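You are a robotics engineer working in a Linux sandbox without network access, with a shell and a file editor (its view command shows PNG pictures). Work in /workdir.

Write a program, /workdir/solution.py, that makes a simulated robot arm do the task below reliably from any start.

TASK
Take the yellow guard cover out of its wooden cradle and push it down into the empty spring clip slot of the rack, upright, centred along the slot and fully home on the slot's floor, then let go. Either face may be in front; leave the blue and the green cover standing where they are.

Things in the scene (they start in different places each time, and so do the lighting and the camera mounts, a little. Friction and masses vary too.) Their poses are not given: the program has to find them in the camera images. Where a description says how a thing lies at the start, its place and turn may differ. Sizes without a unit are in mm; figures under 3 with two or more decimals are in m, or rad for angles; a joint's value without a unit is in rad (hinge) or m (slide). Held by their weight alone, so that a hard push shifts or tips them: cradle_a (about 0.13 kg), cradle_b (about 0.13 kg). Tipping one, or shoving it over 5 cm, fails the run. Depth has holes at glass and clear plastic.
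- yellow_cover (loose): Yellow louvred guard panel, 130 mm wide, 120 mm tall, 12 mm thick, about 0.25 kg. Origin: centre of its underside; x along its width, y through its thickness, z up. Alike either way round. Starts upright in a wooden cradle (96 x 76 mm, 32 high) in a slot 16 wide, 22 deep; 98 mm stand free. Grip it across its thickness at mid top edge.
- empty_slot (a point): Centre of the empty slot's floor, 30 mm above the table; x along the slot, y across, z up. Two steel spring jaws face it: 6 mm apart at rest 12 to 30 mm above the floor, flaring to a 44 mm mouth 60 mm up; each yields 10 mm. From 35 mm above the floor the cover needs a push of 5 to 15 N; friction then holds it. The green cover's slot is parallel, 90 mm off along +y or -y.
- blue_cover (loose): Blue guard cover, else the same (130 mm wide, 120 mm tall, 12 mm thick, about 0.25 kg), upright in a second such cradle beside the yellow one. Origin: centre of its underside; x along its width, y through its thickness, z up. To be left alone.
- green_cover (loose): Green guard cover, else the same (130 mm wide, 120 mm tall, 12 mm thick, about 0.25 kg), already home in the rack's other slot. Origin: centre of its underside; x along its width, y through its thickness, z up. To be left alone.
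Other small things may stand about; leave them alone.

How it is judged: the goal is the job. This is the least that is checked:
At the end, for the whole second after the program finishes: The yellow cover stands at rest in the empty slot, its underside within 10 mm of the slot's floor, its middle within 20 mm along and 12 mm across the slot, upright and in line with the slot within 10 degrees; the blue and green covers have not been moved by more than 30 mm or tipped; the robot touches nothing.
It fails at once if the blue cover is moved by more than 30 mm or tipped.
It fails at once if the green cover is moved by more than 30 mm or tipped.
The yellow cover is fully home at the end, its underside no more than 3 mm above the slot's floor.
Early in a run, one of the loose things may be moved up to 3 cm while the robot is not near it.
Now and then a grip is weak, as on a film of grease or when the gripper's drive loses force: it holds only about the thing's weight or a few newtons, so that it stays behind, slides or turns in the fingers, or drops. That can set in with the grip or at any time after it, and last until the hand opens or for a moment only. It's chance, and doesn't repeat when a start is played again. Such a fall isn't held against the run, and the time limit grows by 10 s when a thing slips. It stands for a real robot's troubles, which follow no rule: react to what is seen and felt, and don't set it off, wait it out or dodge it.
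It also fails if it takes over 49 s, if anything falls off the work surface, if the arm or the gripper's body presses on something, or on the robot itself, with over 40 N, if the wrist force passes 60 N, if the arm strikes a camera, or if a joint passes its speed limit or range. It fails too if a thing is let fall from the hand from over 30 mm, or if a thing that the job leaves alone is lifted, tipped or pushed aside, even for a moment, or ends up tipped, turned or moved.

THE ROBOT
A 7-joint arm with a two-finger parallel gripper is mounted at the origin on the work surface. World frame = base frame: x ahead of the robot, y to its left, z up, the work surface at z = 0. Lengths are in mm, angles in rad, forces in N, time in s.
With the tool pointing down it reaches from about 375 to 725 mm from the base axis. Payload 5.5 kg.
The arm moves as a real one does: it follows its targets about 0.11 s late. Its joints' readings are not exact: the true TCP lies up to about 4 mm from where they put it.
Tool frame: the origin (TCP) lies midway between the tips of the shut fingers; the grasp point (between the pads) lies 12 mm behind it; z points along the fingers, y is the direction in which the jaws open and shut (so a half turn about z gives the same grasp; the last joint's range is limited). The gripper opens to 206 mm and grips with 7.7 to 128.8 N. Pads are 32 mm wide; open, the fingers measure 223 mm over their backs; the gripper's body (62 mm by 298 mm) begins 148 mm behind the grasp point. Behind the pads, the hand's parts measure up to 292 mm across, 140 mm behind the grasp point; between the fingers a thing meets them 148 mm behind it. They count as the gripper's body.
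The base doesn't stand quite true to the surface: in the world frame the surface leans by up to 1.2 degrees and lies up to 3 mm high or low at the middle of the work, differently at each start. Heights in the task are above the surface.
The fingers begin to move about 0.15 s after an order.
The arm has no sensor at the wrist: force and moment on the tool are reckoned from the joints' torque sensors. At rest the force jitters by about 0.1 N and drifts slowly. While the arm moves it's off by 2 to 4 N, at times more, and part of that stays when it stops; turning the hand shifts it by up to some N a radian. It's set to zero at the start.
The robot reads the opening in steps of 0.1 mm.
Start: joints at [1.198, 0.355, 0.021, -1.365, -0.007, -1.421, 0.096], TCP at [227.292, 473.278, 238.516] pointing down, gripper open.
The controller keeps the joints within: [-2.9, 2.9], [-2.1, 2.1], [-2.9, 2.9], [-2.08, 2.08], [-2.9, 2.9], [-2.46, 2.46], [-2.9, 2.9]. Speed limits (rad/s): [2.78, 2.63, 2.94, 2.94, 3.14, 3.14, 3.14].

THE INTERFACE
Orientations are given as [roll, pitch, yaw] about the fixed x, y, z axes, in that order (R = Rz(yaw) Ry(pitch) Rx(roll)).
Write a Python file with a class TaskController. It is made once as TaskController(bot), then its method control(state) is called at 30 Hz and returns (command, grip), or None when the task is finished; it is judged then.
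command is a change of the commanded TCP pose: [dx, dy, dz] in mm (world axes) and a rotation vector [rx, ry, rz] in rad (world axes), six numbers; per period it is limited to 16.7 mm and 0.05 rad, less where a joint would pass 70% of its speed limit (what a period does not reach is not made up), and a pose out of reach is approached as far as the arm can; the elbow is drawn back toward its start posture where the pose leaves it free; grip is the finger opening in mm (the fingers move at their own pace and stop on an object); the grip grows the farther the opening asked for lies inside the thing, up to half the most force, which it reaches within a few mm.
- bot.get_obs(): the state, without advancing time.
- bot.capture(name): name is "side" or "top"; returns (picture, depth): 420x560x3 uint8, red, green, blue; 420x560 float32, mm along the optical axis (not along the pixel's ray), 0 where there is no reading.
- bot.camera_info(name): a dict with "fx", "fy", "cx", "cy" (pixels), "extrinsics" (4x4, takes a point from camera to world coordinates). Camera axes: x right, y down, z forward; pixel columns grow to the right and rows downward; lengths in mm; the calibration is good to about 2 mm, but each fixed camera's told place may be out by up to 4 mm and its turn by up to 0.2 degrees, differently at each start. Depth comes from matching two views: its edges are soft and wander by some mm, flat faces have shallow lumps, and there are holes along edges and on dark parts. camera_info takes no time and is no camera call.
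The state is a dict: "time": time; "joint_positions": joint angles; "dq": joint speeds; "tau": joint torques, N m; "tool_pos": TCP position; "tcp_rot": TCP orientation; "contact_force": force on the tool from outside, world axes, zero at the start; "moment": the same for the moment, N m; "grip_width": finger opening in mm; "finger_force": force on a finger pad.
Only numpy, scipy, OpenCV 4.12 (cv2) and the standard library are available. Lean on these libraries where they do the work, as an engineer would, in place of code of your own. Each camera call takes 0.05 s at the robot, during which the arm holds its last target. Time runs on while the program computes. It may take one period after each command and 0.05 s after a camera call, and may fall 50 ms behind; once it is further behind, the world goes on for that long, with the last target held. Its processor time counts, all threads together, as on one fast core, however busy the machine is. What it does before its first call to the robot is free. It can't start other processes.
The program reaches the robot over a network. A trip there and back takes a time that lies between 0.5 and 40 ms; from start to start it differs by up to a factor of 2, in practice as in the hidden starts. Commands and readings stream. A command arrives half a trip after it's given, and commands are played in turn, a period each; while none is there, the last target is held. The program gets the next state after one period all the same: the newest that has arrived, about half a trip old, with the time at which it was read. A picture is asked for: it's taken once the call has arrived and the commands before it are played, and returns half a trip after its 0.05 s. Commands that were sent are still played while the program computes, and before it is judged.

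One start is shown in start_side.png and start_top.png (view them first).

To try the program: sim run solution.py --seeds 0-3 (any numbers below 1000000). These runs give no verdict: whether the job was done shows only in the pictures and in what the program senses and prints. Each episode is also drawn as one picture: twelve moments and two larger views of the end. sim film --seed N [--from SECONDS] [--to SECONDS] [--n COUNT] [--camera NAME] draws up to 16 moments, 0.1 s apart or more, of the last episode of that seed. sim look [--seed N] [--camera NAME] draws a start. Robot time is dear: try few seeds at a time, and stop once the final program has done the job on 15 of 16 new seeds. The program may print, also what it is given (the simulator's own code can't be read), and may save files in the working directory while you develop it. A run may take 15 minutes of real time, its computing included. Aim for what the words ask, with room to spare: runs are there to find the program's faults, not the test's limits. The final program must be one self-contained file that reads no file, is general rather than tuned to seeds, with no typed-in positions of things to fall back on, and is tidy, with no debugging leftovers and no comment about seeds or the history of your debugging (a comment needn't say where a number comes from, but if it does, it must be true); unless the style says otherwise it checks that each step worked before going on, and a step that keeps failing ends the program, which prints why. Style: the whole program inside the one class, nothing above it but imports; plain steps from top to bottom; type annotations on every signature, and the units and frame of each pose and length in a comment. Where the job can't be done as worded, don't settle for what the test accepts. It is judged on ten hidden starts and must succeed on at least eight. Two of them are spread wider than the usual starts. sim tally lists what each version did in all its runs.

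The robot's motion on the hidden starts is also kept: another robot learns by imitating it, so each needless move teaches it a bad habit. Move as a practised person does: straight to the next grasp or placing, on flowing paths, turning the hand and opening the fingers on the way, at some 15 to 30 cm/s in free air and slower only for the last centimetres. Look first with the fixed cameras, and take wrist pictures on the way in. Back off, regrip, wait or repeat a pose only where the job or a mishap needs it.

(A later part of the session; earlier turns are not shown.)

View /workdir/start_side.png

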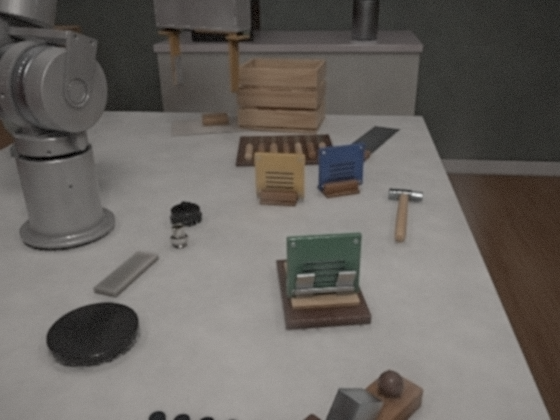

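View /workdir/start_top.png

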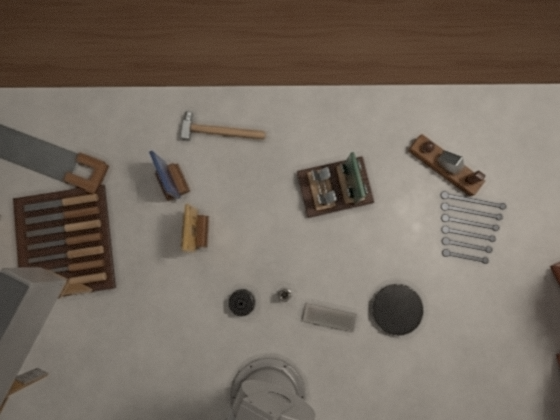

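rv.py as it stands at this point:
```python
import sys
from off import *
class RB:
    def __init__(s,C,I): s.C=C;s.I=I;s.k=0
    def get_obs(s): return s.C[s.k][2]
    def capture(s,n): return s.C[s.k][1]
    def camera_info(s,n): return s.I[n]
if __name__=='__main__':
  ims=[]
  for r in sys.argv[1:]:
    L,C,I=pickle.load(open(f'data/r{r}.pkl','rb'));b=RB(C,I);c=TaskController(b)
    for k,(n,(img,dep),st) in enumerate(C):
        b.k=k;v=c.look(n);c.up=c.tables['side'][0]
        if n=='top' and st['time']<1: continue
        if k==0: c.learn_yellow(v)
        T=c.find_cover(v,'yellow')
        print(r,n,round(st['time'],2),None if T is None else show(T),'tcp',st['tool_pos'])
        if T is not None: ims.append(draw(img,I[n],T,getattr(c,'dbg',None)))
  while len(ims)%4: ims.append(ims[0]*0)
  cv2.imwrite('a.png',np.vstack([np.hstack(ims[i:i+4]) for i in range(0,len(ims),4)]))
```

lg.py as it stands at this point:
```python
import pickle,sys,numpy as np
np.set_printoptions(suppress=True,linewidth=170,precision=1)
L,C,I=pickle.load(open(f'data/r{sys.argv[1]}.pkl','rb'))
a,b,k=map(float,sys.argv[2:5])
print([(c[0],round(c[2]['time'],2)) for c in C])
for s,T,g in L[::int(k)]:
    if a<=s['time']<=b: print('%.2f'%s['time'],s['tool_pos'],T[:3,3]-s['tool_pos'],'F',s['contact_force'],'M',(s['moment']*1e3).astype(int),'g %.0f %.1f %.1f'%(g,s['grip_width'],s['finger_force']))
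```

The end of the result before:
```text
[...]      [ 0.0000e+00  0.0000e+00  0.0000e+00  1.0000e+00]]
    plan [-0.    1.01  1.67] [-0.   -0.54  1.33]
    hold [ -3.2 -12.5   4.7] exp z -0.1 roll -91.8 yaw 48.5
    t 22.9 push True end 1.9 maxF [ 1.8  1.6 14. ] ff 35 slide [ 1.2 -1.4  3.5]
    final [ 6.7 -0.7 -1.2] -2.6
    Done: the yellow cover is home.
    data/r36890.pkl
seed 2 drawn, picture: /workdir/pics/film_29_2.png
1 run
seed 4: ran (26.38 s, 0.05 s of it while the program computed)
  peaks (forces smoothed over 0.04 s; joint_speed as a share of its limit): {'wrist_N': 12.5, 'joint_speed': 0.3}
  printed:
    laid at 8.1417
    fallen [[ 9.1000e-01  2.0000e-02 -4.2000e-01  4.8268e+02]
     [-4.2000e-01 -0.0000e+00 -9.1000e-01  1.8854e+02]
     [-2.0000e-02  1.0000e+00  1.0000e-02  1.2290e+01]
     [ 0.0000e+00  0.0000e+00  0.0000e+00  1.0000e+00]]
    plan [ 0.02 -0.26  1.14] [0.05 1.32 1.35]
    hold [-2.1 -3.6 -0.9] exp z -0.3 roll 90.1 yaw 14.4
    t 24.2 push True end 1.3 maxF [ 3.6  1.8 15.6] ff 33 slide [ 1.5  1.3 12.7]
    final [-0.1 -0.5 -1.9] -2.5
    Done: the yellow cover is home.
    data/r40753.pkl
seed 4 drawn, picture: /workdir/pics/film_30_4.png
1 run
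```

View /workdir/pics/film_29_2.png

View /workdir/pics/film_30_4.png

```bash
cd /workdir; python3 rv.py 36890 40753; python3 lg.py 36890 12.5 24 8 | cut -c1-140
```

View /workdir/a.png

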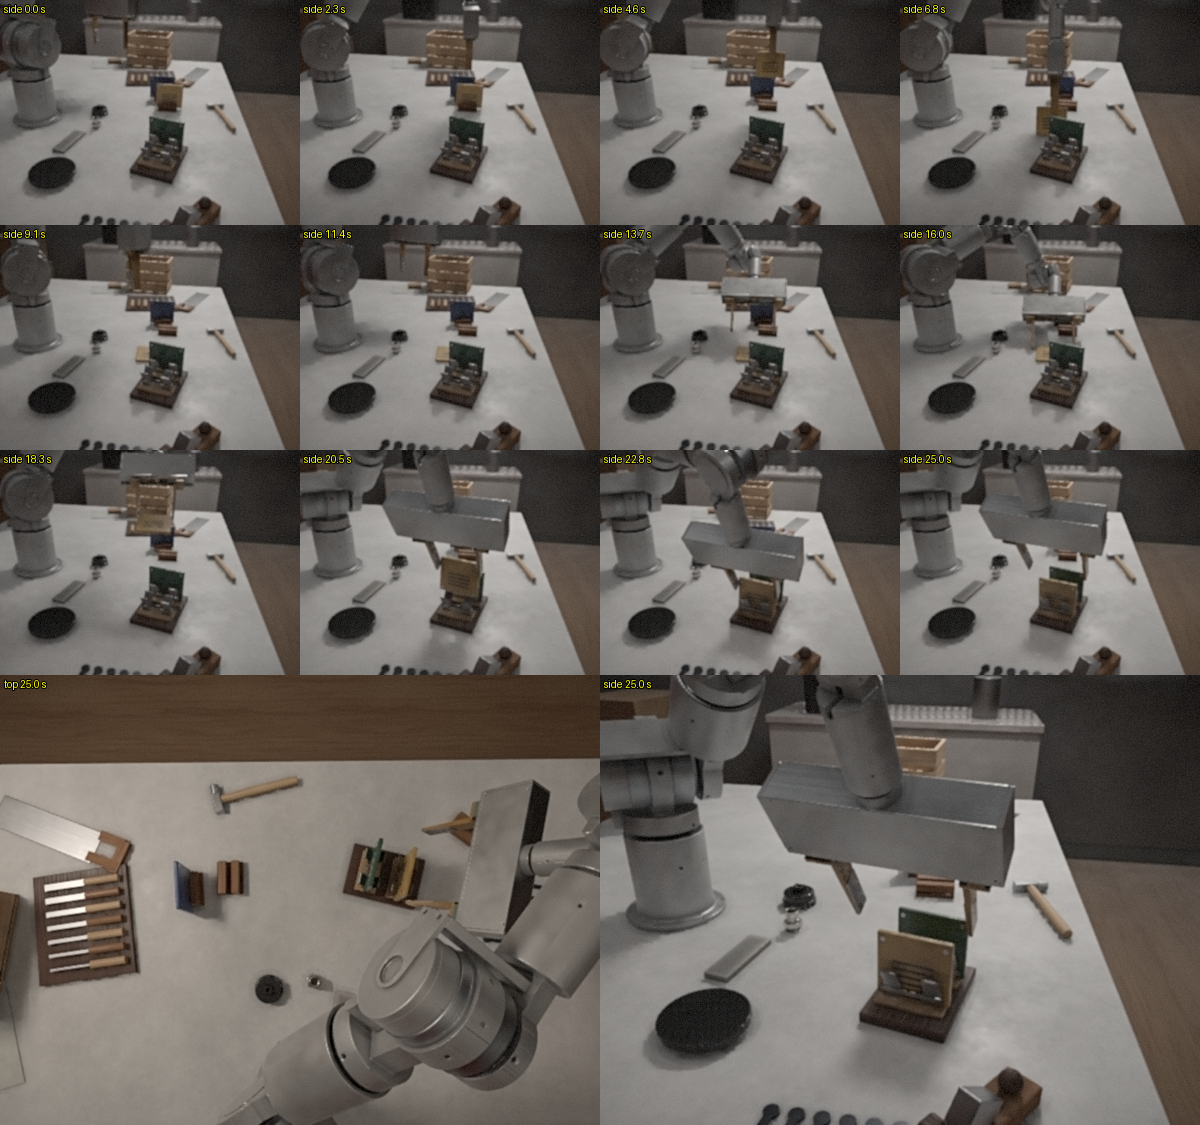

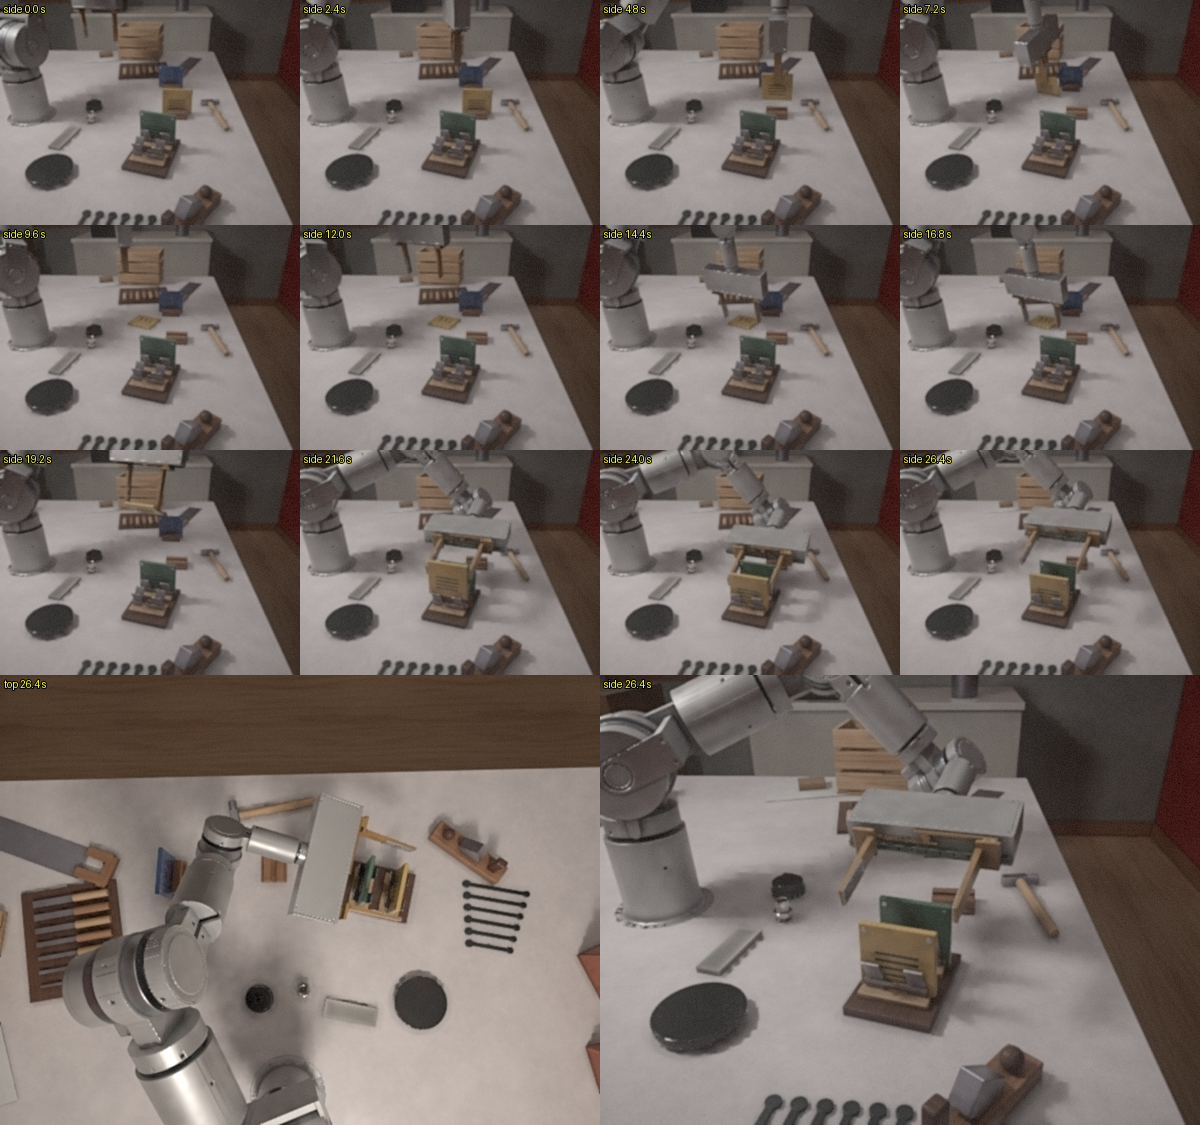

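```text
36890 side 0.06 [595.8 194.3  97.2] [0.2 0.  1.3] tcp [227.1 472.9 238.1]
36890 side 0.12 [595.8 193.6  96.7] [0.2 0.2 1.6] tcp [227.1 472.9 238.1]
36890 side 2.65 [595.4 193.6  96.3] [0.6 0.1 1.3] tcp [593.7 191.5 158.4]
36890 side 7.78 [504.1 -33.6   3. ] [ 90.   -2.9 -83.6] tcp [541.2 -62.4 238. ]
36890 side 7.98 [501.3 -36.7   4.3] [ 89.5  -1.4 -83.6] tcp [540.1 -63.4 237.9]
36890 top 10.78 [530.8 -13.8   5.2] [-87.6  -0.1   5.6] tcp [227.6 472.7 238.1]
36890 side 20.34 [ 587.7 -288.8  184.4] [ -1.1   0.5 -14.4] tcp [ 581.6 -300.   189.5]
36890 side 23.01 [ 578.4 -292.9  103.4] [  1.6   2.3 -14.3] tcp [ 576.8 -304.   114.8]
40753 side 0.07 [655.   30.1  94. ] [-1.4 -0.  -0.7] tcp [227.1 472.9 238.1]
40753 side 0.14 [654.9  30.5  94.2] [-0.5  0.1 -0.8] tcp [227.1 472.9 238.1]
40753 side 3.21 [654.2  29.8  93.9] [ 2.4 -0.4 -2.3] tcp [652.3  29.1 152.9]
40753 side 8.35 [482.5 188.7   7.5] [ 90.6   2.3 -23.2] tcp [503.9 232.4 238.1]
40753 side 8.56 [483.1 190.5   6.4] [ 90.6   3.8 -21.1] tcp [503.7 231.9 238.6]
40753 top 10.8 [482.7 188.5  12.3] [ 89.7   1.2 -24.6] tcp [226.1 472.7 239.6]
40753 side 21.07 [ 564.  -317.4  194.2] [  0.3   0.7 -15.1] tcp [ 561.  -320.3  193.2]
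40753 side 24.36 [ 561.3 -317.4  112.2] [ -1.1   3.1 -15. ] tcp [ 558.7 -320.1  115.1]
[('side', 0.06), ('side', 0.12), ('top', 0.18), ('side', 2.65), ('side', 7.78), ('side', 7.98), ('top', 10.78), ('side', 20.34), ('side', 23
12.57 [418.3 163.5 227. ] [ 22.5 -36.4  -2.9] F [-0.8  1.1 -0.6] M [1269  -88   95] g 174 174.0 0.0
12.84 [453.7 105.3 224.8] [ 22.8 -35.9  -3.1] F [-1.5  1.2  0.9] M [1568 -185  110] g 174 174.0 0.0
13.11 [489.8  47.6 222.1] [ 21.9 -35.  -10.4] F [-0.2  0.6  0.7] M [1699   24   51] g 174 174.0 0.0
13.38 [521.3  -2.9 193.4] [  8.6 -12.6 -42.3] F [ 0.9 -1.1  2.1] M [1728   30   91] g 174 174.0 0.0
13.64 [527.5 -14.8 120.3] [  3.   -0.1 -43.4] F [1.8 1.1 0.7] M [1939  169   36] g 174 174.0 0.0
13.91 [526.4 -16.4  53.1] [  4.3   2.2 -21.6] F [ 0.8  0.3 -1.3] M [2065  209  -18] g 174 174.0 0.0
14.18 [529.6 -15.5  28. ] [ 1.1  1.3 -0.9] F [ 0.5  0.4 -0.9] M [2015  205   19] g 174 174.0 0.0
14.44 [532.6 -13.5  29.5] [-1.8 -0.6 -3.7] F [-0.1  0.7 -0.4] M [1859  255   42] g 174 174.0 0.0
14.71 [531.4 -13.6  25.8] [-0.6 -0.5 -2.1] F [ 1.1  1.  -0.2] M [1907  238   28] g 174 174.0 0.0
14.97 [531.  -13.8  23.2] [-0.3 -0.3 -1.7] F [0.8 1.1 0.2] M [1892  204   71] g 174 174.0 0.0
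15.24 [531.  -13.7  21. ] [-0.2 -0.3 -1.6] F [0.2 1.3 0.5] M [1908  168  100] g 174 174.0 0.0
15.51 [531.  -13.6  18.9] [-0.2 -0.3 -1.6] F [0.3 1.8 1.2] M [1923  117  126] g 174 174.0 0.0
15.78 [531.  -13.6  16.7] [-0.2 -0.3 -1.6] F [0.1 1.5 1. ] M [1927  120  113] g 174 174.0 0.0
16.04 [531.  -13.6  14.6] [-0.2 -0.3 -1.6] F [-0.3  1.8  1.8] M [1936   56  152] g 174 174.0 0.0
16.31 [531.  -13.6  12.5] [-0.2 -0.3 -1.6] F [0.2 1.6 1.6] M [1941   90  105] g 174 174.0 0.0
16.57 [531.1 -13.8  11.4] [-0.3 -0.1  1.6] F [-1.3  8.  11.7] M [ 380  635 -476] g 118 174.0 5.4
16.84 [530.3 -14.2  12.2] [0.5 0.3 0.8] F [0.5 1.2 0.4] M [1903  168   88] g 118 150.3 0.0
17.11 [530.4 -13.9  13.3] [ 0.4 -0.3 17.1] F [-0.1  0.6 -4.2] M [2708  329    6] g 118 129.3 64.2
17.38 [533.1 -12.   53.9] [-2.7 -3.1 42. ] F [-0.1  0.8 -5.6] M [2745  406   75] g 118 129.3 64.2
17.64 [530.7 -15.1 129.5] [-0.6 -1.1 41.1] F [-0.1  0.2 -4.6] M [2565  464   -5] g 118 129.3 64.2
17.91 [529.7 -16.2 203.2] [ 1.1 -7.1 40.4] F [-0.2  0.9 -4.5] M [2647  419   12] g 118 129.3 64.2
18.18 [533.7 -29.3 264.3] [  3.8 -33.3  11.4] F [ 1.8  4.8 -2.3] M [2550  182  275] g 118 129.3 64.2
18.44 [537.6 -82.1 279.4] [  7.9 -26.2  -5.4] F [-0.7  0.9 -1.5] M [1800  -18  119] g 118 129.3 64.2
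18.71 [ 544.7 -127.2  276.1] [  8.8 -26.9  -3.9] F [-1.   1.4 -2.2] M [1264   53   38] g 118 129.3 64.2
18.98 [ 556.2 -172.9  278.3] [  5.3 -27.   -7.9] F [-0.4  2.2 -2.1] M [459 -21 144] g 118 129.3 64.2
19.24 [ 564.4 -219.5  277.1] [  5.2 -26.1  -8.5] F [ 0.6  1.2 -2.1] M [-267   52  108] g 118 129.3 64.2
19.51 [ 573.  -266.3  273.3] [  4.3 -22.5 -23.1] F [-0.3  0.6 -1.2] M [-911  217   54] g 118 129.3 64.3
19.77 [ 580.5 -304.4  230.7] [ -0.7   3.  -31.1] F [ 0.2 -3.  -2.5] M [-1775   523    78] g 118 129.3 64.3
20.04 [ 577.5 -297.   190.7] [ 2.4 -4.4 -2.5] F [-0.6 -0.2 -5.8] M [-1592   477   -25] g 118 129.3 64.3
20.38 [ 581.7 -300.7  189.7] [-2.1 -1.1 -3.8] F [-0.5 -0.2 -4.2] M [-1517   439   -40] g 118 129.3 64.3
20.64 [ 580.2 -303.9  180.8] [ -3.8  -1.6 -19.2] F [ 0.7 -0.1 -0.8] M [-1421   319   -48] g 118 129.3 64.3
20.91 [ 575.3 -306.4  156.7] [ 1.1  0.9 -3.9] F [-0.5 -1.1 -2.8] M [-1778   389   -35] g 118 129.3 64.3
21.18 [ 576.8 -304.2  148.3] [-0.4 -1.1 -4.8] F [-0.4 -0.5  2.9] M [-1058   -22   -49] g 118 129.3 64.2
21.44 [ 576.8 -305.   140.1] [-0.3 -0.1 -5.9] F [ 0.3  0.3 -1.7] M [-1387   337  -297] g 118 129.3 64.3
21.71 [ 577.  -305.1  132. ] [-0.5  0.  -6.3] F [ 0.3 -0.   0.2] M [-1284   252  -368] g 129 129.3 64.3
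21.98 [ 576.6 -304.6  123.3] [-0.1 -0.4 -3. ] F [ 0.8 -1.5 -0.6] M [-1287   285  -458] g 129 129.6 34.9
22.24 [ 576.8 -304.6  119.2] [-0.2 -0.3 -2. ] F [ 0.9 -0.6 -0.4] M [-1282   316  -364] g 129 129.6 34.9
22.51 [ 576.8 -304.6  116.7] [-0.2 -0.3 -1.3] F [ 0.5 -1.2 -0.5] M [-1261   290  -449] g 129 129.6 34.9
22.77 [ 576.8 -304.5  115.2] [-0.2 -0.3 -1.1] F [ 0.5 -1.5 -0.3] M [-1249   278  -466] g 129 129.6 34.9
23.11 [ 576.8 -304.2  114.7] [-0.2 -0.6  0.2] F [-0.8 -0.9 -0. ] M [-1154   340   -18] g 142 132.5 0.0
23.38 [ 574.8 -301.9  120. ] [ 1.6 -3.6 33.6] F [-0.4 -0.3 -3.5] M [-1288   391   -25] g 174 150.7 0.0
23.64 [ 578.2 -305.8  172. ] [-2.  -0.1 13.9] F [-0.  -0.2  0.1] M [-1030   355   -32] g 174 173.9 0.0
```

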